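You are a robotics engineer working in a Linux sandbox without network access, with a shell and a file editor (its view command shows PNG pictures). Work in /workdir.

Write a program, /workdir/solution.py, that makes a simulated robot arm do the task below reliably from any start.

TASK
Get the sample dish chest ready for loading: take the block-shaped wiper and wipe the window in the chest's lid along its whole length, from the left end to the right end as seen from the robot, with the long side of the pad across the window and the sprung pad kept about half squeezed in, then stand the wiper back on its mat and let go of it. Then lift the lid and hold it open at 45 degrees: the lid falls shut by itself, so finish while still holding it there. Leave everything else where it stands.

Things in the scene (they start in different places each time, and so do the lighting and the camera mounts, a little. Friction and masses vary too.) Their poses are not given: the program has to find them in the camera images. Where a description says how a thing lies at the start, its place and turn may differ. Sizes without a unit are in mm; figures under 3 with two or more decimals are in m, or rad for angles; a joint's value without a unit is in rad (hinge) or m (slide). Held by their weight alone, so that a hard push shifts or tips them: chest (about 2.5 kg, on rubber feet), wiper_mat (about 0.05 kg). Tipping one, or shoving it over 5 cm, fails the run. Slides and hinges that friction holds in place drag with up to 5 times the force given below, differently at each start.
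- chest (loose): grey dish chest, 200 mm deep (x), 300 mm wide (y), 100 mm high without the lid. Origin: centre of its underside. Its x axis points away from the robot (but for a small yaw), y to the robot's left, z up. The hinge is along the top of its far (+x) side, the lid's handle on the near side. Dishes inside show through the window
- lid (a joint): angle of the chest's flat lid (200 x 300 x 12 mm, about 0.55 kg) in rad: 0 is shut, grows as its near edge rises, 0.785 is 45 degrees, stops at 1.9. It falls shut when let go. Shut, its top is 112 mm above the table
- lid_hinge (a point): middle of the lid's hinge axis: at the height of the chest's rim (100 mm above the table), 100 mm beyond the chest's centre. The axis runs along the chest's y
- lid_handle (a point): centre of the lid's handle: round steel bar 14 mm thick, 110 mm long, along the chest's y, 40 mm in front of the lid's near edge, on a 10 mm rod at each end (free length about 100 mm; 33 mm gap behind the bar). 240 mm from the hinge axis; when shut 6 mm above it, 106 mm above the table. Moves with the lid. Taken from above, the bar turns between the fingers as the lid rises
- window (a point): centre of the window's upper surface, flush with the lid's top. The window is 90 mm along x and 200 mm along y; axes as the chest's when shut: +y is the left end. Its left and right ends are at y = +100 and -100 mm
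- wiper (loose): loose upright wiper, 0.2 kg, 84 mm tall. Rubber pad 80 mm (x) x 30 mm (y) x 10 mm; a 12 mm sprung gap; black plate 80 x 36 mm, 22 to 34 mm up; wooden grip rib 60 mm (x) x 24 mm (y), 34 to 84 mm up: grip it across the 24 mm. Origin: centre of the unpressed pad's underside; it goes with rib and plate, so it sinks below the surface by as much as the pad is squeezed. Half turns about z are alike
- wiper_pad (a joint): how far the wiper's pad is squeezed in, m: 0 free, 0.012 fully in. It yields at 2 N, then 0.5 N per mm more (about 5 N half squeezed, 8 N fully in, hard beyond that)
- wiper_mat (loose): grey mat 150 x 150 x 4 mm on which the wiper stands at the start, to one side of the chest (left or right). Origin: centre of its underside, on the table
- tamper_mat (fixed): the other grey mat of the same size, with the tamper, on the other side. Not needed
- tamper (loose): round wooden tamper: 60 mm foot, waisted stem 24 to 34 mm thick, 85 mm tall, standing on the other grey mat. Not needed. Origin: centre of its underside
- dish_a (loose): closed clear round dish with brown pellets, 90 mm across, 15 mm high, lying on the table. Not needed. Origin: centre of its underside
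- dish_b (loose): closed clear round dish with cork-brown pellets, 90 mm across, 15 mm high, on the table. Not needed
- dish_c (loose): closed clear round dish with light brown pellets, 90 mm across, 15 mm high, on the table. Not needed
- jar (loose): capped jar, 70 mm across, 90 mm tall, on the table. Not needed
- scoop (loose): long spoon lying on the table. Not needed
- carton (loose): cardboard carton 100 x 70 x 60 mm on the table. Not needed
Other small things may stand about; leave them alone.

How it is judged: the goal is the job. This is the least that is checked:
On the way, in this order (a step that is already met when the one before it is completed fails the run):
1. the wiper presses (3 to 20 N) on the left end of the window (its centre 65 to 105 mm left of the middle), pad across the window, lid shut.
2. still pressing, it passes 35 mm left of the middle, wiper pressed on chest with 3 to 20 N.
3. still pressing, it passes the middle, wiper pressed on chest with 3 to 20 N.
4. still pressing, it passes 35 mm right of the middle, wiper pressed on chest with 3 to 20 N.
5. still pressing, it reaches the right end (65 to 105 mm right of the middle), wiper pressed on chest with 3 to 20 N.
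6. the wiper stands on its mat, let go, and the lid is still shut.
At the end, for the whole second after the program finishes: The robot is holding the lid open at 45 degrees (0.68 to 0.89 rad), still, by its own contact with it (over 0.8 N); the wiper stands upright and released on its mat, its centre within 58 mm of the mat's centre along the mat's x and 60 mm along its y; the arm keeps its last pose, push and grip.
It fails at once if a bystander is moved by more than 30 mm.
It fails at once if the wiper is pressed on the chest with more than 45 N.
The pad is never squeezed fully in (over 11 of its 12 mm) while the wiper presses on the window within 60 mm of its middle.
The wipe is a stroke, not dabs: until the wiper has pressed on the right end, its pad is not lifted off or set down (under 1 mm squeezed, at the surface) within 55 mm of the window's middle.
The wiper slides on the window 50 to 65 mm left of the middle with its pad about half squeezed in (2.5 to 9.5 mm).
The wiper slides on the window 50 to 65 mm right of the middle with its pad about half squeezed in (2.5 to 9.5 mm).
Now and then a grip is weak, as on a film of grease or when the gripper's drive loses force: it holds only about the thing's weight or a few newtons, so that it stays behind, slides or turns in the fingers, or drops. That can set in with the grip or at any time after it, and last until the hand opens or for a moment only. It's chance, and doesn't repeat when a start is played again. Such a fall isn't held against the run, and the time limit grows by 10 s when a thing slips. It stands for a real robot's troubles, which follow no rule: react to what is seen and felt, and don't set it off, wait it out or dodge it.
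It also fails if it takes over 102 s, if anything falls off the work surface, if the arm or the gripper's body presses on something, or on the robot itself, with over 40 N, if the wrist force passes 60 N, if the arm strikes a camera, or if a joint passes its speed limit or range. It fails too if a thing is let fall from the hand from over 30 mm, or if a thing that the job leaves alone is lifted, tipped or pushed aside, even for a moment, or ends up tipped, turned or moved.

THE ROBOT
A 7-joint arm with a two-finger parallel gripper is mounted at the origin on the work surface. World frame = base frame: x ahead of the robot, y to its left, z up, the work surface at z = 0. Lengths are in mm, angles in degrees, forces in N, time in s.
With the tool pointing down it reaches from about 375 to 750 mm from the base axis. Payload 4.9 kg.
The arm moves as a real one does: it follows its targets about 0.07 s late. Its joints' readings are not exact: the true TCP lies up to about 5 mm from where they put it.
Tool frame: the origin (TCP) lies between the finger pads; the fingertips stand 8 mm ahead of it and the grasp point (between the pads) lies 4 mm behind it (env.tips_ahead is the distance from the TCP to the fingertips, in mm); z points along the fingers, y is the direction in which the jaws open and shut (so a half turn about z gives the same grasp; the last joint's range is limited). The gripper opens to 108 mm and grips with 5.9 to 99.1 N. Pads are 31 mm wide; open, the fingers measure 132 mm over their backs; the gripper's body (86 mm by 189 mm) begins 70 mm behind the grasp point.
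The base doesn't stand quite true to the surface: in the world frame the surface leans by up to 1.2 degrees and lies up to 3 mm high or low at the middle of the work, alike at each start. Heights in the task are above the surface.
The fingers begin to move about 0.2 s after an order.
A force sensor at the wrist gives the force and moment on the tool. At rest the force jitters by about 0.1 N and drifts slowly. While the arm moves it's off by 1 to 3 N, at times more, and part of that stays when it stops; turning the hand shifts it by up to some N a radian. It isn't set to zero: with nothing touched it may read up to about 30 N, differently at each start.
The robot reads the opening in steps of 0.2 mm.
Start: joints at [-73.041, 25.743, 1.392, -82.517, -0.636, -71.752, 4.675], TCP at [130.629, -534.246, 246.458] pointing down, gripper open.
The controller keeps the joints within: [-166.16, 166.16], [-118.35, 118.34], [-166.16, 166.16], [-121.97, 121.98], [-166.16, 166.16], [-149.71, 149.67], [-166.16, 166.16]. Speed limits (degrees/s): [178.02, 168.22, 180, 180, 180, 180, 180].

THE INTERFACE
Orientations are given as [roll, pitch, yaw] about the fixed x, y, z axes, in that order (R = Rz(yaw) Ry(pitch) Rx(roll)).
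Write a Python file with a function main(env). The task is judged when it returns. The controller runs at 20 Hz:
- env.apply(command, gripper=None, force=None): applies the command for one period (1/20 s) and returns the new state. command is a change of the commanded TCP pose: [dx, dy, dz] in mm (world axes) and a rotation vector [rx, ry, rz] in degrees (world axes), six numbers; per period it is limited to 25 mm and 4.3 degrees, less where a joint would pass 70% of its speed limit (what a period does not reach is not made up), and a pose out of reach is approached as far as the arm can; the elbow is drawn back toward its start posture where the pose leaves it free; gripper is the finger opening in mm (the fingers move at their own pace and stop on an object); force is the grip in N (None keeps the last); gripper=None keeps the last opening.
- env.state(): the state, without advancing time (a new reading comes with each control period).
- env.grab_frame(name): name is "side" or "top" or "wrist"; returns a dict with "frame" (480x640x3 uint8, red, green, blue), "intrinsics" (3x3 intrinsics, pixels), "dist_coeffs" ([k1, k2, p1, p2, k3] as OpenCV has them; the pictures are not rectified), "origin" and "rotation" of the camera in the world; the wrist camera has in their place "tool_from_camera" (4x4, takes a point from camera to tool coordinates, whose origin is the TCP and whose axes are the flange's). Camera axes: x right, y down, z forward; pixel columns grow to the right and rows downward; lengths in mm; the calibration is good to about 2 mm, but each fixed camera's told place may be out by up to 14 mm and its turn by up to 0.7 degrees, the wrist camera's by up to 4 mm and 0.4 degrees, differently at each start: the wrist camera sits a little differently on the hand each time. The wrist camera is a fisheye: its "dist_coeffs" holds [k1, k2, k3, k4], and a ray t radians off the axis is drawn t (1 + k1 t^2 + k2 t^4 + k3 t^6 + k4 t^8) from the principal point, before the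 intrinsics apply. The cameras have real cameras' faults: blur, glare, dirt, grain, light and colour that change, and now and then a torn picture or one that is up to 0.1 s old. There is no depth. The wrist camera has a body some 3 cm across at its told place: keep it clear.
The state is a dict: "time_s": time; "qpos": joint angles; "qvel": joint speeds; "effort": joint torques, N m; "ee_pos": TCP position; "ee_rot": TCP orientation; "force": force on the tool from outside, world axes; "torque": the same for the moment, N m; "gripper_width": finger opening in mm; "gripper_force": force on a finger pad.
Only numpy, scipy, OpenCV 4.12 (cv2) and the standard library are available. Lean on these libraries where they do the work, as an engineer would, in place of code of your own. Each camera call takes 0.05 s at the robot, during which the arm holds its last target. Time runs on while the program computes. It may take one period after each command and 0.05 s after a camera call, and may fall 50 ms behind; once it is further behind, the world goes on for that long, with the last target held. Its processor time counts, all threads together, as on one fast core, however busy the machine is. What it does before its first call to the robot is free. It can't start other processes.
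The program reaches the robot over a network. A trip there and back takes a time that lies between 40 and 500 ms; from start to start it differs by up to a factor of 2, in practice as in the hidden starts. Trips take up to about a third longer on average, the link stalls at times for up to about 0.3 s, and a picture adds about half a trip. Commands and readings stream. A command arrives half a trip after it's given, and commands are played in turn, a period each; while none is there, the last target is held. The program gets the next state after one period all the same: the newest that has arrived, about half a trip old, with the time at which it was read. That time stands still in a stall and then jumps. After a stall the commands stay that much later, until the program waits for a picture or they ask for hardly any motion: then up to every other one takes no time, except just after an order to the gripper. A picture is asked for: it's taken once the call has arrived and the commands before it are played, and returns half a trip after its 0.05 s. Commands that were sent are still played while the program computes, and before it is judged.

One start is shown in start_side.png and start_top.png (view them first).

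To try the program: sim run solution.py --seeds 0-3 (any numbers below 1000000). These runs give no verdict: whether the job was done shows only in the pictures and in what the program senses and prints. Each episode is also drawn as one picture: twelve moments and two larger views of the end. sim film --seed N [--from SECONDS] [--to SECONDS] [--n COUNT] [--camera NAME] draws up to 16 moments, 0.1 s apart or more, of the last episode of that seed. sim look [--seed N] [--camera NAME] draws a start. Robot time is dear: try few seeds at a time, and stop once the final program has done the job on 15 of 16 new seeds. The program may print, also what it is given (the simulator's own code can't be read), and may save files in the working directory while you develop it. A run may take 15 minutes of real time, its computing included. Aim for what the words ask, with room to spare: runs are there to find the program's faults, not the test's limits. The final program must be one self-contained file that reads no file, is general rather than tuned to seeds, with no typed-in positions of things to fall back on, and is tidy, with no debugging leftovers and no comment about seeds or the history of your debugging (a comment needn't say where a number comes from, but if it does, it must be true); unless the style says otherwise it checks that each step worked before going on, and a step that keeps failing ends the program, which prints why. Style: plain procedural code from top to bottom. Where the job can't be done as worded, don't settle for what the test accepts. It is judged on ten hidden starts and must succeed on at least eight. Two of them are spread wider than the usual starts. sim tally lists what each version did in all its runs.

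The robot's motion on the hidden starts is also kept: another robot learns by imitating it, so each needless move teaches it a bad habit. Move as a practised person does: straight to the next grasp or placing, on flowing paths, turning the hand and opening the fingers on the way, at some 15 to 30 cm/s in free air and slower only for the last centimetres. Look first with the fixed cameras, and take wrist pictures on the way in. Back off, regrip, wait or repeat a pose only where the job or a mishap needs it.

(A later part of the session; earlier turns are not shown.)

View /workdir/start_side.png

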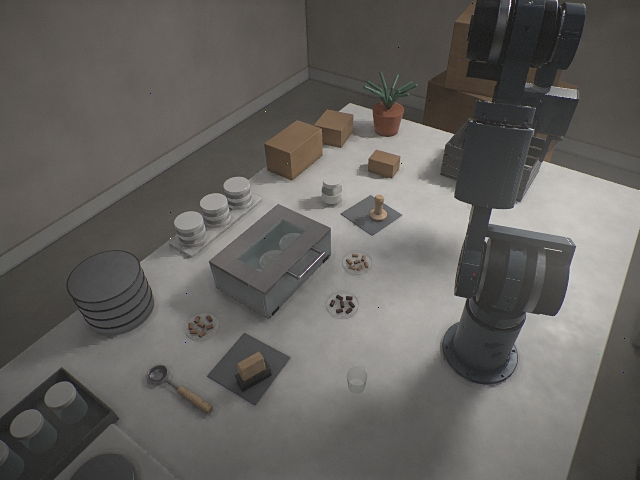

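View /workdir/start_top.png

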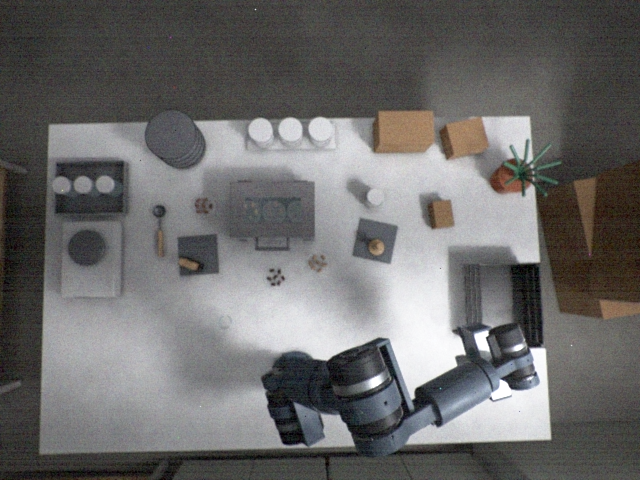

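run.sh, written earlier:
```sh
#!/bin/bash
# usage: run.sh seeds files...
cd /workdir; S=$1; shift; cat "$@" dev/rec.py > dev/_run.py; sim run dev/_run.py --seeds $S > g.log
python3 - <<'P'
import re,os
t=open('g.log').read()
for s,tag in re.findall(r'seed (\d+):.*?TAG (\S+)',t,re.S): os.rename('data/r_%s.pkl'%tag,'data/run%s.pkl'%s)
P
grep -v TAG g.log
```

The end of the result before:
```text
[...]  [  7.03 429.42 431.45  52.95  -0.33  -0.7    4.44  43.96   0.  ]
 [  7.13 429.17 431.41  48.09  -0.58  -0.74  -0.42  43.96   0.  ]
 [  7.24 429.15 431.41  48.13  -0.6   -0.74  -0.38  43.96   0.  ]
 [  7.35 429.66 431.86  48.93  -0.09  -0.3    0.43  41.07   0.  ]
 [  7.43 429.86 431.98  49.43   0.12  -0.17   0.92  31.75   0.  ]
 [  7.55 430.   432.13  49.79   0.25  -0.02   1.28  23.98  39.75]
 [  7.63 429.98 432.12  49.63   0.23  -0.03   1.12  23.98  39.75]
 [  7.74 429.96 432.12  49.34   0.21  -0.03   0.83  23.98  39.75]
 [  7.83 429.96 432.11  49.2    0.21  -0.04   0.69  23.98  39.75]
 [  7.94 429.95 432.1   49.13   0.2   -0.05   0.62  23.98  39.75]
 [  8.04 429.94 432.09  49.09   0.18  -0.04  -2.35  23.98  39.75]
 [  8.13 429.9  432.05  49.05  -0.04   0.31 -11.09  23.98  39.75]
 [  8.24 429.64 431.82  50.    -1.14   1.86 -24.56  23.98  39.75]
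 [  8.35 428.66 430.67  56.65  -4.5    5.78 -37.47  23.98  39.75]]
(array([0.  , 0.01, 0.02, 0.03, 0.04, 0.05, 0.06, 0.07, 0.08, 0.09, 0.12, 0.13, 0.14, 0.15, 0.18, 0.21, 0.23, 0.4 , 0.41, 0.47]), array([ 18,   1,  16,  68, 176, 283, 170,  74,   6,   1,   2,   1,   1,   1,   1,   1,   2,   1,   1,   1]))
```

```bash
cd /workdir; python3 - <<'E'
s=open('dev/vis.py').read()
s=s.replace('np.sqrt(view["image"] + np.float32(0.02)), (0, 0), 1.0)','view["image"] ** G[0], (0, 0), G[1])')
s=s.replace('''        inner, steps = contrast[:, 1:-1], steps[2:-2]
        peaks = inner * (inner >= contrast[:, 2:]) * (inner >= contrast[:, :-2])
''','''        inner, steps = contrast[:, 1:-1], steps[2:-2]
        is_peak = (inner >= contrast[:, 2:]) & (inner >= contrast[:, :-2])
        inner = inner / (profile[:, 2:-2].mean(axis=2).clip(0) + 0.15**G[0]) ** (1-.5/G[0]) / (2*G[0])
        peaks = inner * is_peak
''')
s+='G=[2.2,1.0]\n'
open('dev/vis.py','w').write(s)
E
cat > dev/t4.py <<'E'
import sys,pickle; sys.path.insert(0,'/workdir/dev')
from vis import *
np.set_printoptions(precision=2,suppress=True,linewidth=200)
def desc(T): return np.r_[T[:3,3],Rotation.from_matrix(T[:3,:3]).as_euler('xyz',degrees=True)]
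init={5:([420.11, 276.61,-15.8],[444.61, 300.75,7.67],[638.85, -20.42,-4.93]),6:([418.31, 412.07,-5.23],[429.58, 432.56,13.15],[563.68, 41.92,-2.82])}
for g in ((.5,1),(1,1.3),(1.5,1.3),(2.2,1.3)):
  G[:]=g; print('G',g)
  for s in (5,6):
    L=[l for l in pickle.load(open('data/run%d.pkl'%s,'rb')) if l[0]=='f' and l[1]=='wrist']
    Fs=[]
    for l in (L[0],L[1],L[3]):
        o=(107.45-l[3]['gripper_width'])/2
        E=np.array(FINGER_EDGES); E[...,1]-=np.sign(E[...,1])*o
        Fs.append(fit_edges(make_view(l[2],np.eye(4)),np.eye(4),E,[],1.5,[2,2,8,.25,.25,.25],[14,4,3])[1])
    print(s,[desc(F)[:3] for F in Fs]);F=Fs[0]
    def V(l):
        h=pose(l[3]['ee_pos'],l[3]['ee_rot']); v=make_view(l[2],h@np.linalg.inv(F)); v['hand']=h; v['blockers']=hand_boxes(l[3]['gripper_width']); return v
    m,w,c=[pose([a[0],a[1],z],[0,0,a[2]]) for a,z in zip(init[s],(0,4,-3))]
    for n,l,T,bx,so,sp in (('mat',L[1],m,[MAT],[],5),('wip',L[1],w,[((-30,-12,84),(30,12,84))],[],2),('ch',L[2],c,[CHEST,WINDOW],[CHEST],6),('ch2',L[3],c,[CHEST,WINDOW],[CHEST],6)):
        v=V(l)
        if n=='ch': v['blockers']+=[((-42,-20,-40),(42,20,47))]
        sh,T=fit_edges(v,T,box_edges(bx),so,sp,[10,10,20,.4,.4,4],[8,4,3]); print('   ',n,round(sh,2),desc(T))
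E
python3 dev/t4.py
```

```text
G (0.5, 1)
5 [array([3.45, 2.43, 0.91]), array([3.15, 2.6 , 0.99]), array([ 2.4 ,  1.61, -1.21])]
    mat 0.98 [420.09 276.9   -4.96   0.     0.   -16.04]
    wip 1.0 [439.54 301.71  -1.63  -0.     0.03  10.14]
    ch 0.81 [638.9  -20.64  -8.64  -0.33  -0.33  -5.02]
    ch2 0.66 [637.65 -19.64  -4.07   0.01  -0.07  -5.17]
6 [array([ 0.37,  2.39, -2.87]), array([ 0.49,  2.67, -2.16]), array([-0.74,  3.03, -1.23])]
    mat 0.89 [418.24 411.97  -0.43  -0.02  -0.03  -5.28]
    wip 0.83 [434.37 432.78  12.69   0.     0.02  12.21]
    ch 0.67 [563.71  41.18  -6.45   0.01   0.01  -2.86]
    ch2 0.79 [566.39  38.04  -6.55   0.01  -0.23  -3.2 ]
G (1, 1.3)
5 [array([3.52, 2.34, 1.95]), array([3.44, 2.39, 3.3 ]), array([2.32, 2.2 , 2.52])]
    mat 1.0 [420.22 277.39  -2.57   0.     0.   -16.1 ]
    wip 1.0 [437.65 301.1  -10.14  -0.     0.02  10.18]
    ch 0.75 [638.19 -20.4   -6.92  -0.1   -0.1   -4.98]
    ch2 0.59 [637.84 -20.    -2.53   0.    -0.19  -5.01]
6 [array([ 0.39,  2.42, -2.63]), array([ 0.52,  2.6 , -0.64]), array([-0.62,  2.79, -1.08])]
    mat 0.95 [418.42 412.48   3.68  -0.    -0.01  -5.23]
    wip 0.86 [430.76 432.2    2.93   0.     0.02  12.17]
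    ch 0.61 [563.54  41.46  -7.28  -0.14   0.04  -2.91]
    ch2 0.73 [566.38  38.42  -6.3    0.01  -0.27  -3.31]
G (1.5, 1.3)
5 [array([3.57, 2.32, 2.25]), array([3.59, 2.39, 3.99]), array([3.24, 2.46, 6.34])]
    mat 0.93 [420.36 277.6   -0.69   0.     0.   -16.29]
    wip 1.0 [436.63 300.77 -13.4   -0.     0.03   9.89]
    ch 0.7 [637.98 -20.33  -5.9   -0.03  -0.01  -4.94]
    ch2 0.55 [638.41 -19.57  -3.63  -0.    -0.22  -4.82]
6 [array([ 0.43,  2.44, -2.4 ]), array([0.64, 2.56, 0.09]), array([ 0.69,  2.72, -3.63])]
    mat 0.9 [418.46 412.84   6.66   0.01   0.03  -5.59]
    wip 0.86 [427.07 431.71  -7.07   0.     0.01  12.  ]
    ch 0.59 [563.76  41.47  -7.01  -0.11   0.07  -2.93]
    ch2 0.7 [566.67  38.67  -6.18  -0.06  -0.4   -3.44]
G (2.2, 1.3)
5 [array([3.63, 2.32, 2.68]), array([3.72, 2.4 , 4.9 ]), array([3.91, 2.55, 9.17])]
    mat 0.89 [420.76 278.35   5.82  -0.     0.   -16.32]
    wip 0.98 [435.03 300.45 -17.61  -0.     0.04   9.95]
    ch 0.62 [637.85 -20.17  -4.94  -0.     0.06  -5.03]
    ch2 0.52 [637.86 -19.87  -1.86  -0.    -0.23  -4.99]
6 [array([ 0.5 ,  2.47, -2.12]), array([0.73, 2.51, 0.51]), array([ 1.05,  2.86, -2.02])]
    mat 0.93 [418.98 413.1    9.5    0.01   0.02  -5.68]
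    wip 0.82 [424.79 431.33 -14.12   0.     0.02  12.11]
    ch 0.49 [564.08  40.73  -6.5   -0.28   0.05  -2.87]
    ch2 0.66 [567.31  39.34  -7.48  -0.04  -0.49  -3.42]
```

```bash
cd /workdir; cat > solution.py <<'E'
"""Wipe the window of the dish chest, stand the wiper back on its mat, and hold the lid open at 45 degrees.

Lengths are in mm, angles in degrees, forces in N. Poses are 4x4 matrices.
"""
import itertools

import cv2
import numpy as np
from scipy.interpolate import BSpline
from scipy.optimize import least_squares
from scipy.spatial.transform import Rotation, Slerp

# Shapes, each in its thing's own frame. A box is (lowest corner, highest corner).
LID_TOP, MAT_TOP = 112.0, 4.0
CHEST = ((-100, -150, 0), (100, 150, LID_TOP))
WINDOW = ((-45, -100, LID_TOP), (45, 100, LID_TOP))
HINGE = np.array([100.0, 0.0, 100.0])
HANDLE = np.array([-140.0, 0.0, 106.0])
MAT = ((-75, -75, MAT_TOP), (75, 75, MAT_TOP))
RIB = ((-30, -12, 34), (30, 12, 84))
PLATE = ((-40, -18, 22), (40, 18, 34))
PAD = ((-40, -15, 0), (40, 15, 10))
RIB_WIDTH, BAR_WIDTH = 24.0, 14.0
PAD_PRELOAD, PAD_RATE = 2.0, 0.5

# Outline of the fully open fingers in the tool frame: tip, back and pad of each.
FINGER_EDGES = [edge for s in (1, -1) for edge in (((15, s * 57, 8), (15, s * 63, 8)),
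                                                   ((15.5, s * 63.6, 4), (15.5, s * 65.4, -45)),
                                                   ((11, s * 54.8, 8), (-13, s * 54.8, 8)))]

PERIOD = 0.05
TRAVEL_SPEED, ACCELERATION, TURN_RATE = 280.0, 600.0, 75.0
APPROACH_SPEED, TOUCH_SPEED, WIPE_SPEED = 45.0, 12.0, 70.0
GRIP = 20.0
GRIP_HEIGHT = 47.0  # TCP above the wiper's underside: the fingertips stop just short of the plate
SQUEEZE = 6.0
STROKE_END = 86.0  # the pad's centre when its edge has just passed the window's end
LID_ANGLE = 45.0
TRIES = 4
CELL = 4.0  # mm to a pixel of a plan picture
UP = np.array([0.0, 0.0, 1.0])
POINTING_DOWN = np.diag([1.0, -1.0, -1.0, 1.0])


# ---------------------------------------------------------------- geometry

def pose(position=(0, 0, 0), angles=(0, 0, 0)):
    T = np.eye(4)
    T[:3, :3] = Rotation.from_euler("xyz", angles, degrees=True).as_matrix()
    T[:3, 3] = position
    return T


def transform(T, points):
    return np.asarray(points, float) @ T[:3, :3].T + T[:3, 3]


def yaw_of(T):
    return np.degrees(np.arctan2(T[1, 0], T[0, 0]))


def bearing_of(T):
    return np.degrees(np.arctan2(T[1, 3], T[0, 3]))


def levelled(T):
    return pose(T[:3, 3], [0, 0, yaw_of(T)])


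def raised(T, height):
    return pose(height * UP) @ T


def hand_down(position, yaw):
    return pose(position, [0, 0, yaw]) @ POINTING_DOWN


def beyond(value, band):
    """The part of a value that lies outside +-band."""
    return value - np.clip(value, -band, band)


def corners(box):
    return np.array(list(itertools.product(*zip(*box))), float)


def rings(*radii_and_heights):
    angles = np.linspace(0, 2 * np.pi, 16, endpoint=False)
    return np.array([(r * np.cos(a), r * np.sin(a), z) for r, z in radii_and_heights for a in angles])


def box_edges(*boxes):
    return [(a, b) for box in boxes for a, b in itertools.combinations(np.unique(corners(box), axis=0), 2)
            if np.count_nonzero(a - b) == 1]


def hidden(points, eye, T, boxes):
    """Which points have one of the boxes of a thing at pose T between them and the eye."""
    points, eye = transform(np.linalg.inv(T), points), transform(np.linalg.inv(T), eye)
    rays = (eye - points) / np.linalg.norm(eye - points, axis=1, keepdims=True) + 1e-9
    blocked = np.zeros(len(points), bool)
    for box in boxes:
        crossings = (np.array(box)[:, None] - points) / rays
        enter, leave = crossings.min(axis=0).max(axis=1), crossings.max(axis=0).min(axis=1)
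        blocked |= leave > np.maximum(enter, 0) + 0.5
    return blocked


# ---------------------------------------------------------------- pictures

WOOD, BLACK = (255, 0), (0, 130)
WIPER_PARTS = [(corners(PAD), BLACK), (corners(PLATE), BLACK), (corners(RIB), WOOD)]
TAMPER_PARTS = [(rings((30, 0), (30, 14)), WOOD), (rings((13, 14), (17, 85)), WOOD)]


def make_view(shot, camera, blockers=()):
    """A white-balanced picture with its camera; blockers are (pose, boxes) of things that hide part of it."""
    fisheye = "tool_from_camera" in shot
    image = (cv2.medianBlur(shot["frame"], 3) if fisheye else shot["frame"]).astype(np.float32)
    image /= np.maximum(np.percentile(image[20:300:4, 60:580:4], 70, axis=(0, 1)), 1).astype(np.float32)
    return {"image": image, "camera": camera, "blockers": list(blockers), "lens": cv2.fisheye if fisheye else cv2,
            "K": np.array(shot["intrinsics"], float), "D": np.array(shot["dist_coeffs"], float)}


def project(view, points):
    local = transform(np.linalg.inv(view["camera"]), points).reshape(-1, 1, 3)
    local[..., 2] = np.maximum(local[..., 2], 1.0)
    return view["lens"].projectPoints(local, np.zeros(3), np.zeros(3), view["K"], view["D"])[0].reshape(-1, 2)


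def plan_picture(view, centre, cells, height):
    """The level plane at `height` as seen from straight above."""
    ticks = (np.arange(cells // 8) * 8 + 3.5 - (cells - 1) / 2) * CELL
    x, y = np.meshgrid(ticks + centre[0], ticks + centre[1])
    pixels = project(view, np.dstack([x, y, np.full_like(x, height)])).reshape(*x.shape, 2)
    pixels = cv2.resize(pixels.astype(np.float32), (cells, cells))
    plan = cv2.remap(np.log(view["image"] + np.float32(0.1)), pixels, None, cv2.INTER_LINEAR,
                     borderMode=cv2.BORDER_REPLICATE)
    return cv2.GaussianBlur(plan, (0, 0), 0.8)


def rectangle_scores(plan, yaw, sizes):
    """How well concentric rectangles fit at each pixel of a plan picture that is turned by `yaw`."""
    middle = (len(plan) - 1) / 2
    turned = cv2.warpAffine(plan, cv2.getRotationMatrix2D((middle, middle), float(yaw), 1.0), plan.shape[:2],
                            borderMode=cv2.BORDER_REPLICATE)
    slopes = [cv2.Sobel(turned, -1, 1, 0), cv2.Sobel(turned, -1, 0, 1)]
    steepness = np.sqrt(cv2.transform(slopes[0] ** 2 + slopes[1] ** 2, np.ones((1, 3))) + 0.05)[..., None]
    total = 0
    for axis, size in itertools.product((0, 1), sizes):
        length, offset = int(size[1 - axis] / CELL) | 1, round(size[axis] / 2 / CELL)
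        line = cv2.blur(slopes[axis] / steepness, (length, 1) if axis else (1, length))
        line = cv2.dilate(np.sqrt(cv2.transform(line ** 2, np.ones((1, 3)))), None)
        total += np.roll(line, offset, 1 - axis) + np.roll(line, -offset, 1 - axis)
    return cv2.blur(total, (3, 3)) / (4 * len(sizes))


def find_box_tops(top, side, boxes, centre, reach, yaws):
    """Best (score, pose) of concentric box tops in the top picture that the side picture bears out."""
    cells = 8 * int(2 * reach / CELL / 8 + 1)
    sizes = [np.subtract(high, low) for low, high in boxes]
    plans = [plan_picture(view, centre, cells, boxes[0][1][2]) for view in (top, side)]
    disagreement = np.ones((int(70 / CELL) | 1,) * 2, np.uint8)
    best = (-np.inf, None)
    for yaw in yaws:
        from_top, from_side = (rectangle_scores(plan, yaw, sizes) for plan in plans)
        _, score, _, where = cv2.minMaxLoc(0.6 * from_top + 0.4 * cv2.dilate(from_side, disagreement))
        if score > best[0]:
            shift = (np.array(where) - (cells - 1) / 2) * CELL
            best = (score, pose([*centre[:2], 0], [0, 0, yaw]) @ pose([*shift, 0]))
    return best


def match_shape(view, parts, guesses, reach):
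    """Slide a wood and black shape level about each guessed pose; returns the best (score, pose)."""
    per_mm, half = 0.6, 42
    slack = int(per_mm * reach)
    centre = transform(guesses[0], 42 * UP)
    scale = per_mm * np.linalg.norm(centre - view["camera"][:3, 3]) / view["K"][0, 0]
    anchor = project(view, centre)[0]
    crop = np.column_stack([scale * np.eye(2), half + slack - scale * anchor])
    patch = cv2.warpAffine(cv2.GaussianBlur(view["image"], (0, 0), 0.8), crop, (2 * (half + slack) + 1,) * 2,
                           borderValue=(1, 1, 1))
    patch /= np.median(patch[slack:-slack, slack:-slack], axis=(0, 1)) + 0.03
    grey = patch.mean(axis=2)
    wood = np.clip((patch[..., 0] - patch[..., 2]) / (grey + 0.4) / 0.35, 0, 1)
    patch = np.dstack([wood, np.clip(0.9 - grey, 0, 1) * (1 - wood)]).astype(np.float32)
    best = (-np.inf, None, None)
    for guess in guesses:
        template = np.zeros((2 * half + 1, 2 * half + 1, 2), np.uint8)
        for points, colour in parts:
            outline = (project(view, transform(guess, points)) - anchor) * scale + half
            cv2.fillConvexPoly(template, cv2.convexHull(np.int32(outline * 16)), colour, cv2.LINE_8, 4)
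        template = cv2.GaussianBlur(template.astype(np.float32), (0, 0), max(1.0, scale))
        _, score, _, where = cv2.minMaxLoc(cv2.matchTemplate(patch, template, cv2.TM_CCOEFF_NORMED))
        if score > best[0]:
            best = (score, guess, (np.array(where) - slack) / scale)
    score, guess, shift = best
    jacobian = (project(view, centre + np.eye(3)[:2]) - anchor).T
    return score, pose([*np.linalg.solve(jacobian, shift), 0]) @ guess


def edge_points(view, T, edges, solids):
    """Points along the edges of a thing at pose T that the camera can see, and the edges' directions."""
    edges = np.asarray(edges, float)
    lengths = np.linalg.norm(edges[:, 1] - edges[:, 0], axis=1)
    counts = np.maximum(np.int32(300 * lengths / lengths.sum()), 2)
    points = np.vstack([np.linspace(a, b, count + 2)[1:-1] for (a, b), count in zip(edges, counts)])
    directions = np.repeat((edges[:, 1] - edges[:, 0]) / lengths[:, None], counts, axis=0)
    pixels = project(view, transform(T, points))
    seen = np.all((pixels > 8) & (pixels < np.array(view["image"].shape[1::-1]) - 8), axis=1)
    for blocker in [(T, solids), *view["blockers"]]:
        seen &= ~hidden(transform(T, points), view["camera"][:3, 3], *blocker)
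    return points[seen], directions[seen]


def nearest_edges(image, pixels, across, search):
    """How far across each point of an outline the picture's edge lies, and how clear it is (0 to 1)."""
    steps = np.arange(-search - 1, search + 1.1, 0.5)
    lines = pixels[:, None] + steps[:, None] * across[:, None]
    along = across[:, None, ::-1] * [1, -1]
    profile = np.mean([cv2.remap(image, np.float32(lines + side * along), None, cv2.INTER_CUBIC,
                                 borderMode=cv2.BORDER_REPLICATE) for side in (-2, 0, 2)], axis=0)
    slope = np.linalg.norm(profile[:, 2:] - profile[:, :-2], axis=2)
    contrast, steps = slope[:, 1:-1], steps[2:-2]
    peaks = contrast * (contrast >= slope[:, 2:]) * (contrast >= slope[:, :-2])
    # The points vote on one shift of the whole outline; each then takes a clear edge near to that.
    ticks = np.linspace(-search, search, 2 * min(search, 16) + 1)
    offsets = across @ np.array([s for s in itertools.product(ticks, ticks) if np.hypot(*s) <= search]).T
    votes = cv2.GaussianBlur(np.sqrt(np.minimum(contrast, 0.1)), (0, 1), max(1, search / 5))
    votes = np.take_along_axis(votes, np.int32(np.round(2 * (offsets + search))), axis=1).sum(axis=0)
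    distance = (steps - offsets[:, [np.argmax(votes)]]) / max(2, search / 4)
    choice = np.argmax(np.sqrt(peaks) * np.exp(-0.5 * distance ** 2), axis=1)
    return steps[choice], np.clip(peaks[np.arange(len(pixels)), choice] / 0.015 - 0.25, 0, 1)


def fit_edges(view, T, edges, solids, spread, searches):
    """Refine a thing's pose so that its edges lie on the picture's; returns (share of them found, pose).

    `spread` is how far T may be out along and about its own axes, `searches` how many pixels to look
    either way in each round.
    """
    image = cv2.GaussianBlur(np.sqrt(view["image"] + np.float32(0.05)), (0, 0), 1.2)
    change, share = np.zeros(6), 0.0

    def moved(by):
        return T @ pose(*(by * spread).reshape(2, 3))

    def misses(by):
        return np.sum((project(view, transform(moved(by), points)) - pixels) * across, axis=1) - offsets

    for search in searches:
        points, directions = edge_points(view, moved(change), edges, solids)
        if len(points) < 12:
            return 0.0, T
        pixels = project(view, transform(moved(change), points))
        along = project(view, transform(moved(change), points + directions)) - pixels
        across = along[:, ::-1] * [1, -1] / (np.linalg.norm(along, axis=1, keepdims=True) + 1e-9)
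        offsets, weights = nearest_edges(image, pixels, across, search)
        change = least_squares(lambda by: np.r_[weights * misses(by), np.tile(by, 16)], change, loss="soft_l1",
                               f_scale=max(0.7, search / 8), xtol=1e-2, ftol=1e-2).x
        share = np.mean((np.abs(misses(change)) < 2) & (weights > 0.2))
    return share, moved(change)


# ---------------------------------------------------------------- the arm

def hand_pose(arm):
    return pose(arm["state"]["ee_pos"], arm["state"]["ee_rot"])


def step(arm, target, opening=None):
    """Command a hand pose for one period."""
    shift = target[:3, 3] - arm["target"][:3, 3]
    turn = Rotation.from_matrix(target[:3, :3] @ arm["target"][:3, :3].T).as_rotvec(degrees=True)
    state = arm["env"].apply(np.r_[shift, turn], gripper=opening, force=None if opening is None else GRIP)
    arm["stale"] = arm["stale"] + 1 if state["time_s"] == arm["state"]["time_s"] else 0
    if not arm["stale"]:
        arm["forces"].append(state["force"])
    arm["state"], arm["target"] = state, target


def dwell(arm, periods):
    for _ in range(periods):
        step(arm, arm["target"])


def felt(arm, readings):
    return np.median(arm["forces"][-readings:], axis=0)


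def holds(arm, width):
    return abs(arm["state"]["gripper_width"] - width) < 4


def path(start, via, end, speed=TRAVEL_SPEED, end_speed=0.0, straight=(0, 0)):
    """Hand poses, one a period, on a path rounded off at `via`; no turning in the `straight` mm at its ends."""
    points = np.array([start[:3, 3], *via, end[:3, 3]])
    degree = min(2, len(points) - 1)
    knots = np.r_[[0] * degree, np.linspace(0, 1, len(points) - degree + 1), [1] * degree]
    curve = BSpline(knots, points, degree)(0.5 - 0.5 * np.cos(np.linspace(0, np.pi, 300)))
    run = np.r_[0, np.cumsum(np.linalg.norm(np.diff(curve, axis=0), axis=1) + 1e-3)]
    ends = Rotation.from_matrix([start[:3, :3], end[:3, :3]])
    before, after = np.minimum(straight, run[-1] / 3)
    turned = 0.5 - 0.5 * np.cos(np.pi * np.clip((run - before) / (run[-1] - before - after), 0, 1))
    degrees_per_mm = np.degrees((ends[1] * ends[0].inv()).magnitude()) * np.abs(np.gradient(turned, run))
    speeds = np.minimum(speed, TURN_RATE / (degrees_per_mm + 1e-9))
    speeds[[0, -1]] = 0, end_speed
    speeds = np.sqrt(np.min(speeds ** 2 + 2 * ACCELERATION * np.abs(run - run[:, None]), axis=1))
    times = np.r_[0, np.cumsum(2 * np.diff(run) / (speeds[1:] + speeds[:-1]))]
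    ticks = np.linspace(0, times[-1], int(times[-1] / PERIOD) + 2)[1:]
    poses = np.tile(np.eye(4), (len(ticks), 1, 1))
    poses[:, :3, :3] = Slerp([0, 1], ends)(np.interp(ticks, times, turned)).as_matrix()
    poses[:, :3, 3] = np.column_stack([np.interp(ticks, times, axis) for axis in curve.T])
    return poses


def move(arm, via, end, opening=None, carrying=None, **pace):
    """Follow a path. If a thing of width `carrying` leaves the fingers, brake and return False."""
    for target in path(arm["target"], via, end, **pace):
        stride = target[:3, 3] - arm["target"][:3, 3]
        step(arm, target, opening)
        opening = None
        if carrying and not holds(arm, carrying):
            for share in (0.8, 0.6, 0.4, 0.2):
                step(arm, pose(share * stride) @ arm["target"])
            return False
        arm["last_held"] = arm["state"]["ee_pos"]
    return True


def close_on(arm, width):
    """Close the fingers; True if they come to rest firmly on something of that width."""
    step(arm, arm["target"], 0)
    for _ in range(36):
        dwell(arm, 1)
        if holds(arm, width) and arm["state"]["gripper_force"] > GRIP / 2:
            return True
    return False


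def open_to(arm, opening):
    step(arm, arm["target"], opening)
    for _ in range(60):
        dwell(arm, 1)
        if arm["state"]["gripper_width"] > opening - 10:
            return
    raise RuntimeError("the fingers do not open")


def lower_until_touch(arm, expected, squeeze):
    """Lower the held wiper until its pad is squeezed in by `squeeze`.

    Returns (TCP height at first touch, vertical force reading while it hung free), or None if the wiper
    was lost.
    """
    heights, forces, speed = [], [], 0.0
    while holds(arm, RIB_WIDTH):
        height = arm["target"][2, 3]
        if height < expected - 25:
            raise RuntimeError("no surface was felt under the wiper")
        touch = -np.inf
        if len(forces) > 6 and min(forces[-2:]) - np.median(forces) > 0.8 * PAD_PRELOAD:
            # Fit the pad's spring to the readings: a step at the touch, then a ramp.
            levels = np.arange(heights[-1], heights[-1] + 15, 0.1)
            depths = np.maximum(levels[:, None] - heights, 0)
            rest = forces - np.minimum(4 * depths, PAD_PRELOAD) - PAD_RATE * depths
            best = np.argmin(rest.std(axis=1))
            touch = levels[best]
            if height <= touch - squeeze + TOUCH_SPEED * PERIOD:
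                move(arm, [], raised(arm["target"], touch - squeeze - height))
                return touch, np.median(rest[best, -20:])
        wanted = np.clip(3 * (height - max(expected, touch) - 3), TOUCH_SPEED, APPROACH_SPEED)
        speed = 0.0 if arm["stale"] > 2 else min(wanted, speed + ACCELERATION * PERIOD)
        step(arm, raised(arm["target"], -speed * PERIOD))
        if not arm["stale"]:
            heights.append(arm["state"]["ee_pos"][2])
            forces.append(arm["state"]["force"][2])
    return None


# ---------------------------------------------------------------- looking

def fixed_view(arm, name):
    shot = arm["env"].grab_frame(name)
    return make_view(shot, pose(shot["origin"], shot["rotation"]))


def wrist_view(arm):
    dwell(arm, 3)
    shot = arm["env"].grab_frame("wrist")
    arm["state"] = arm["env"].state()
    hand, half = hand_pose(arm), arm["state"]["gripper_width"] / 2
    if np.linalg.norm(hand[:3, 3] - arm["target"][:3, 3]) > 5 and np.abs(arm["state"]["qvel"]).max() < 2:
        arm["target"] = hand  # the controller does not make up for motion that it cut short
    gripper = [((-18, half - 1, -80), (18, half + 15, 10)), ((-18, -half - 15, -80), (18, 1 - half, 10)),
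               ((-22, -100, -124), (22, 100, -72)), ((-45, -100, -170), (45, 100, -124))]
    return make_view(shot, hand @ arm["mount"], [(hand, gripper)])


def find_camera_mount(arm):
    """The wrist camera's true pose on the hand, from where it sees the open fingers."""
    for _ in range(TRIES):
        shot = arm["env"].grab_frame("wrist")
        told = np.array(shot["tool_from_camera"])
        share, fingers = fit_edges(make_view(shot, told), np.eye(4), FINGER_EDGES, [],
                                   [2, 2, 2, 0.2, 0.2, 0.2], [16, 4, 3])
        if share > 0.7:
            return np.linalg.inv(fingers) @ told
    raise RuntimeError("the wrist camera does not show the fingers")


def survey(arm):
    """Rough poses of the chest, the wiper's mat and the wiper, from the fixed cameras."""
    for _ in range(TRIES):
        top, side = fixed_view(arm, "top"), fixed_view(arm, "side")
        _, chest = find_box_tops(top, side, [CHEST, WINDOW], (560, 0), 440, range(-36, 37, 3))
        share, chest = fit_edges(top, chest, box_edges(CHEST, WINDOW), [CHEST], [20, 20, 0, 0, 0, 5], [5, 3])
        candidates = []
        for beside in (400, -400):
            score, mat = find_box_tops(top, side, [MAT], chest[:2, 3] + [-120, beside], 330, range(-45, 45, 5))
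            guesses = [pose(mat[:3, 3] + MAT_TOP * UP, [0, 0, yaw]) for yaw in range(-90, 90, 10)]
            wipers = [match_shape(view, WIPER_PARTS, guesses, 85) for view in (top, side)]
            tampers = [match_shape(view, TAMPER_PARTS, guesses[:1], 85) for view in (top, side)]
            lead = sum(w[0] - t[0] for w, t in zip(wipers, tampers))
            candidates.append((lead if score > 0.7 and wipers[0][0] > 0.6 else -1, mat, wipers[0][1]))
        lead, mat, wiper = max(candidates, key=lambda candidate: candidate[0])
        if share > 0.6 and lead > 0.04:
            return chest, mat, wiper
    raise RuntimeError("the fixed cameras do not show the chest and the wiper on its mat")


def locate_wiper(arm, wiper, mat):
    """Exact poses of the upright wiper below the hand and, if it stands on it, of its mat."""
    on_mat = np.abs((np.linalg.inv(mat) @ wiper)[:3, 3]).max() < 75
    for _ in range(TRIES):
        view = wrist_view(arm)
        guesses = [wiper @ pose(angles=[0, 0, yaw]) for yaw in range(-30, 31, 6)]
        score, found = match_shape(view, WIPER_PARTS, guesses, 50)
        if score < 0.45:
            continue
        if on_mat:
            beneath = dict(view, blockers=[*view["blockers"], (found, [((-46, -24, 0), (46, 24, 86))])])
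            share, fitted = fit_edges(beneath, pose((found - wiper)[:3, 3]) @ mat, box_edges(MAT), [],
                                      [10, 10, 5, 0, 0, 4], [20, 6, 3])
            if share > 0.6:
                mat, wiper = fitted, found
            found[2, 3] = mat[2, 3] + MAT_TOP
        share, found = fit_edges(view, found, box_edges(RIB), [RIB], [4, 4, 0, 0, 0, 5], [10, 4, 3])
        if share > 0.5:
            return found, mat
    raise RuntimeError("the wrist camera does not show the wiper")


def locate_chest(arm, chest, held=()):
    """Exact pose of the shut chest below the hand, and the view it came from."""
    for _ in range(TRIES):
        view = wrist_view(arm)
        around = dict(view, blockers=[*view["blockers"], (hand_pose(arm), held)])
        share, found = fit_edges(around, chest, box_edges(CHEST, WINDOW), [CHEST],
                                 [10, 10, 5, 0.3, 0.3, 3], [26, 8, 3])
        if share > 0.5:
            return levelled(found), view
    raise RuntimeError("the wrist camera does not show the shut chest")


def locate_in_hand(arm, view):
    """Where the middle of the held wiper's underside is: (along the rib, below the TCP)."""
    hand = hand_pose(arm)
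    fits = [fit_edges(view, hand @ pose((GRIP_HEIGHT + sunk) * UP) @ POINTING_DOWN, box_edges(RIB, PLATE),
                      [RIB, PLATE], [3, 1, 4, 0, 0, 0], [8, 3]) for sunk in (0, 12, 24, 36)]
    wiper = max(fits, key=lambda fit: fit[0])[1]
    return (np.linalg.inv(hand) @ wiper)[[0, 2], 3]


# ---------------------------------------------------------------- the steps of the job

def grasp_yaw(arm, wiper, next_yaw):
    """Of the two hand turns that grip the rib, the one within the wrist's range that needs less turning."""
    yaws = [yaw for yaw in yaw_of(wiper) + np.array([-180, 0, 180]) if abs(yaw - bearing_of(wiper)) < 140]
    return min(yaws, key=lambda yaw: abs(yaw - next_yaw) + 0.2 * abs(yaw - yaw_of(arm["target"])))


def travel(arm, end, opening):
    """Move through free air, bowing out round the robot's base where the straight line passes too near."""
    via = np.linspace(arm["target"][:3, 3], end[:3, 3], 4)[1:3]
    radii = np.linalg.norm(via[:, :2], axis=1, keepdims=True)
    via[:, :2] *= np.maximum(1, min(420, np.linalg.norm(end[:2, 3])) / radii)
    move(arm, via, end, opening)


def take_wiper(arm, scene):
    """Grip the upright wiper by its rib; True if it is held."""
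    rough = scene["wiper"]
    travel(arm, hand_down(rough[:3, 3] + 145 * UP, grasp_yaw(arm, rough, yaw_of(scene["chest"]))), 70)
    wiper, mat = locate_wiper(arm, pose(rough[:3, 3], [0, 0, yaw_of(arm["target"])]), scene["mat"])
    # The top camera's error is much the same for the chest as for the mat.
    scene.update(wiper=wiper, mat=mat, chest=pose((mat - scene["mat"])[:3, 3]) @ scene["chest"])
    grasp = raised(wiper, GRIP_HEIGHT) @ POINTING_DOWN
    move(arm, [grasp[:3, 3] + 75 * UP, grasp[:3, 3] + 40 * UP], grasp, 44, speed=160, straight=(0, 50))
    return close_on(arm, RIB_WIDTH)


def wipe_window(arm, scene):
    """Carry the wiper to the window's left end and draw it to the right end; True if it got there."""
    def over_window(left, height, offset=0.0):
        point = transform(scene["chest"], [-offset, left, 0])
        return hand_down([*point[:2], height], yaw_of(scene["chest"]))

    here = arm["target"][:3, 3]
    clear = scene["chest"][2, 3] + LID_TOP + GRIP_HEIGHT + 40
    via = [here + 40 * UP, [*here[:2], clear + 20]]
    if not move(arm, via, over_window(STROKE_END, clear), carrying=RIB_WIDTH, straight=(50, 0)):
        return False
    scene["chest"], view = locate_chest(arm, scene["chest"], held=[((-45, -21, -40), (45, 21, 50))])
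    offset, hang = locate_in_hand(arm, view)
    expected = scene["chest"][2, 3] + LID_TOP + hang
    move(arm, [], over_window(STROKE_END, expected + 22, offset), end_speed=APPROACH_SPEED)
    contact = lower_until_touch(arm, expected, SQUEEZE)
    if contact is None:
        return False
    touch, hanging = contact
    left, height, speed = STROKE_END, touch - SQUEEZE, 0.0
    dwell(arm, 3)
    for _ in range(int(12 / PERIOD)):
        if not holds(arm, RIB_WIDTH):
            return False
        if left <= -STROKE_END:
            return True
        # The touch sets the height; the force, which is rough in motion, only corrects clear errors.
        excess = felt(arm, 5)[2] - hanging - PAD_PRELOAD - PAD_RATE * SQUEEZE
        height += np.clip(beyond(excess, 0.7), -2, 2) / PAD_RATE * 1.5 * PERIOD
        wanted = min(WIPE_SPEED * np.clip(2.5 - abs(excess), 0.2, 1), np.sqrt(ACCELERATION * (left + STROKE_END)))
        speed += np.clip(wanted - speed, -ACCELERATION * PERIOD, ACCELERATION * PERIOD / 3)
        left = max(left - speed * PERIOD, -STROKE_END)
        step(arm, over_window(left, height, offset))
        arm["last_held"] = arm["state"]["ee_pos"]
    raise RuntimeError("the pad could not be kept half squeezed on the window")


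def put_wiper_back(arm, scene):
    """Stand the held wiper in the middle of its mat and let go; True if it was felt to stand there."""
    here, spot = arm["target"][:3, 3], scene["mat"][:3, 3] + MAT_TOP * UP
    clear = here[2] + 65
    above = hand_down(spot + (GRIP_HEIGHT + 35) * UP, yaw_of(arm["target"]))
    via = [here + 35 * UP, [*here[:2], clear], [*(0.3 * here + 0.7 * spot)[:2], clear], [*spot[:2], clear - 15]]
    if not move(arm, via, above, carrying=RIB_WIDTH, end_speed=APPROACH_SPEED):
        return False
    if lower_until_touch(arm, spot[2] + GRIP_HEIGHT, 3) is None:
        return False
    open_to(arm, 40)
    scene["wiper"] = pose(spot, [0, 0, yaw_of(above)])
    return True


def go_to_handle(arm, scene):
    """Rise off the wiper and come to stand over the handle, jaws across the bar."""
    here, chest = arm["target"][:3, 3], scene["chest"]
    bar = transform(chest, HANDLE)
    hover = hand_down(bar + 55 * UP, yaw_of(chest) + np.copysign(90, bearing_of(chest) - yaw_of(chest)))
    move(arm, [here + 40 * UP, [*here[:2], hover[2, 3] + 15]], hover, straight=(55, 0))


def lift_lid(arm, scene):
    """From over the handle, grip it and swing the lid up; True if the lid is then held at its angle."""
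    chest = scene["chest"] = locate_chest(arm, scene["chest"])[0]
    bar = transform(chest, HANDLE)
    grasp = hand_down(bar - 10 * UP, yaw_of(chest) + np.copysign(90, yaw_of(arm["target"])))
    move(arm, [bar + 35 * UP, bar + 10 * UP], grasp, 36, speed=130, straight=(0, 30))
    unloaded = felt(arm, 15)
    if not close_on(arm, BAR_WIDTH):
        return False
    radius, give = np.linalg.norm(HANDLE - HINGE), 0.0
    for angle in LID_ANGLE * np.r_[0.5 - 0.5 * np.cos(np.linspace(0, np.pi, 48)), np.ones(10)]:
        outward = (chest @ pose(angles=[0, angle, 0]))[:3, :3] @ (HANDLE - HINGE) / radius
        # The bar rolls on the pads as it turns: give way along the lid so as not to drag the chest.
        give = np.clip(give + 0.3 * PERIOD * beyond((felt(arm, 3) - unloaded) @ outward, 1.5), -5, 5)
        step(arm, pose(transform(chest, HINGE) + (radius + give) * outward - bar) @ grasp)
        if not holds(arm, BAR_WIDTH):
            return False
    reach = transform(np.linalg.inv(chest), arm["state"]["ee_pos"] + bar - grasp[:3, 3]) - HINGE
    angle = np.degrees(np.arccos(reach @ (HANDLE - HINGE) / np.linalg.norm(reach) / radius))
    if abs(angle - LID_ANGLE) > 4:
        raise RuntimeError(f"the arm brought the lid to {angle:.0f} degrees only")
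    return True


def do_job(arm):
    arm["mount"] = find_camera_mount(arm)
    scene = dict(zip(("chest", "mat", "wiper"), survey(arm)))
    for f in (take_wiper, wipe_window, put_wiper_back, go_to_handle, lift_lid):
        if f(arm, scene) is False:
            dwell(arm, 10)
            wrist_view(arm), fixed_view(arm, "side")
            raise RuntimeError(f.__name__)


def main(env):
    cv2.setNumThreads(1)
    arm = {"env": env, "state": env.state(), "forces": [], "stale": 0}
    arm["target"] = hand_pose(arm)
    try:
        do_job(arm)
        print("Done: window wiped, wiper on its mat, lid held open.")
    except RuntimeError as reason:
        print(f"Stopped: {reason}.")
E
cat > dev/trace.py <<'E'

def _desc(T): return np.r_[T[:3,3],Rotation.from_matrix(T[:3,:3]).as_euler('xyz',degrees=True)].round(1).tolist()
def _fmt(r):
    if isinstance(r,np.ndarray): return _desc(r) if r.shape==(4,4) else r.round(1).tolist()
    if isinstance(r,tuple): return [_fmt(x) for x in r if not isinstance(x,dict)]
    return round(float(r),2) if isinstance(r,(float,np.floating)) else r
_sc=[]
def _wrap(n):
    f=globals()[n]
    def g(*a,**k):
        r=f(*a,**k)
        if n in('fit_edges','match_shape','find_box_tops'): _sc.append('%s%.2f'%(n[2],r[0]))
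        elif r is not True: print('%.1f'%a[0]['state']['time_s'],n,_fmt(r),' '.join(_sc[:14])); _sc.clear()
        return r
    globals()[n]=g
for _n in 'fit_edges match_shape find_box_tops find_camera_mount survey locate_wiper locate_chest locate_in_hand lower_until_touch take_wiper wipe_window put_wiper_back lift_lid search_for_wiper stand_wiper_up wiper_stands'.split():
    if _n in globals(): _wrap(_n)
E
dev/run.sh 0-3 solution.py dev/trace.py; python3 dev/plot.py 0,1
```

View /workdir/m.png

```text
seed 0: ran (8.94 s, 0.53 s of it while the program computed)
  peaks (forces smoothed over 0.04 s; joint_speed as a share of its limit): {'wrist_N': 1.62, 'joint_speed': 0.16}
  printed:
    0.0 find_camera_mount [75.2, -2.0, -179.1, -13.8, 0.2, 90.2] t1.00
    0.0 survey [[579.4, 59.4, 0.0, 0.0, 0.0, -11.5], [393.6, -232.4, 0.0, 0.0, 0.0, 10.0], [400.0, -249.1, 4.0, 0.0, 0.0, -20.0]] n0.85 t0.98 n0.98 t0.81 t0.81 t0.98 t0.92 n0.95 t0.87 t0.84 t0.76 t0.65
    3.5 locate_wiper [[402.0, -259.9, -9.6, 0.0, 0.0, -22.0], [386.1, -236.4, -13.6, 0.0, 0.0, 7.8]] t0.69 t0.99 t0.69
    6.4 take_wiper False 
    Stopped: g.
seed 1: ran (26.94 s, 0.59 s of it while the program computed)
  peaks (forces smoothed over 0.04 s; joint_speed as a share of its limit): {'wrist_N': 10.8, 'joint_speed': 0.54}
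  printed:
    0.0 find_camera_mount [74.3, 1.9, -180.7, -13.8, 0.1, 90.2] t0.99
    0.0 survey [[564.5, -12.7, 0.0, 0.0, 0.0, 10.2], [392.8, -430.3, 0.0, 0.0, 0.0, -5.0], [408.2, -461.7, 4.0, 0.0, 0.0, 0.0]] n0.88 t0.93 n0.98 t0.83 t0.81 t0.98 t0.94 n0.96 t0.95 t0.92 t0.81 t0.65
    3.4 locate_wiper [[415.6, -489.1, -6.0, 0.0, 0.0, 2.5], [399.4, -457.9, -10.0, 0.0, 0.0, -3.2]] t0.71 t0.98 t0.66
    8.4 locate_chest [[573.1, -35.8, -10.4, 0.0, 0.0, 10.0]] t0.71
    8.4 locate_in_hand [-2.2, 58.4] t0.70 t0.73 t0.55 t0.49
    11.0 lower_until_touch [153.83, -4.22] 
    18.0 lower_until_touch [42.51, -4.55] 
    21.2 locate_chest [[570.8, -33.0, 0.7, 0.0, 0.0, 10.2]] t0.80
    Done: window wiped, wiper on its mat, lid held open.
seed 2: ran (28.25 s, 0.61 s of it while the program computed)
  peaks (forces smoothed over 0.04 s; joint_speed as a share of its limit): {'wrist_N': 11.39, 'joint_speed': 0.48}
  printed:
    0.0 find_camera_mount [75.5, -1.3, -181.2, -13.8, 0.0, 90.0] t1.00
    0.0 survey [[614.9, 70.6, 0.0, 0.0, 0.0, -9.7], [438.7, -237.8, 0.0, 0.0, 0.0, -15.0], [438.5, -224.5, 4.0, 0.0, 0.0, 60.0]] n0.84 t0.95 n0.98 t0.81 t0.78 t0.98 t0.94 n0.97 t0.89 t0.64 t0.75 t0.35
    4.7 locate_wiper [[426.6, -230.8, -4.1, 0.0, 0.0, 59.6], [425.9, -242.5, -8.1, 0.0, 0.0, -15.3]] t0.78 t0.96 t0.92
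    9.5 locate_chest [[599.8, 64.4, -9.2, 0.0, 0.0, -9.6]] t0.93
    9.5 locate_in_hand [0.7, 49.2] t0.75 t0.73 t0.53 t0.48
    11.3 lower_until_touch [154.67, -9.28] 
    18.0 lower_until_touch [45.22, -9.39] 
    22.2 locate_chest [[604.4, 65.2, -9.9, 0.0, 0.0, -9.9]] t0.49 t0.54
    Done: window wiped, wiper on its mat, lid held open.
seed 3: ran (27.54 s, 0.6 s of it while the program computed)
  peaks (forces smoothed over 0.04 s; joint_speed as a share of its limit): {'wrist_N': 11.02, 'joint_speed': 0.55}
  printed:
    0.0 find_camera_mount [72.4, -0.8, -179.5, -13.8, 0.1, 90.2] t1.00
    0.0 survey [[575.5, -53.3, 0.0, 0.0, 0.0, 2.0], [437.9, -372.0, 0.0, 0.0, 0.0, -15.0], [440.5, -342.6, 4.0, 0.0, 0.0, 80.0]] n0.89 t0.98 n0.97 t0.81 t0.78 t0.97 t0.93 n0.93 t0.93 t0.93 t0.80 t0.53
    3.8 locate_wiper [[440.7, -339.6, -4.2, 0.0, 0.0, -104.8], [435.5, -361.1, -8.2, 0.0, 0.0, -11.9]] t0.79 t0.95 t0.93
    8.6 locate_chest [[573.7, -44.6, -8.7, 0.0, 0.0, 1.5]] t0.76
    8.6 locate_in_hand [-2.1, 60.1] t0.56 t0.56 t0.52 t0.48
    11.3 lower_until_touch [154.07, -2.13] 
    18.2 lower_until_touch [43.88, -2.05] 
    21.7 locate_chest [[573.1, -44.4, -9.7, 0.0, 0.0, 2.0]] t0.78
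    Done: window wiped, wiper on its mat, lid held open.
seed 0 drawn, picture: /workdir/pics/film_32_0.png
seed 1 drawn, picture: /workdir/pics/film_32_1.png
seed 2 drawn, picture: /workdir/pics/film_32_2.png
seed 3 drawn, picture: /workdir/pics/film_32_3.png
4 run
```

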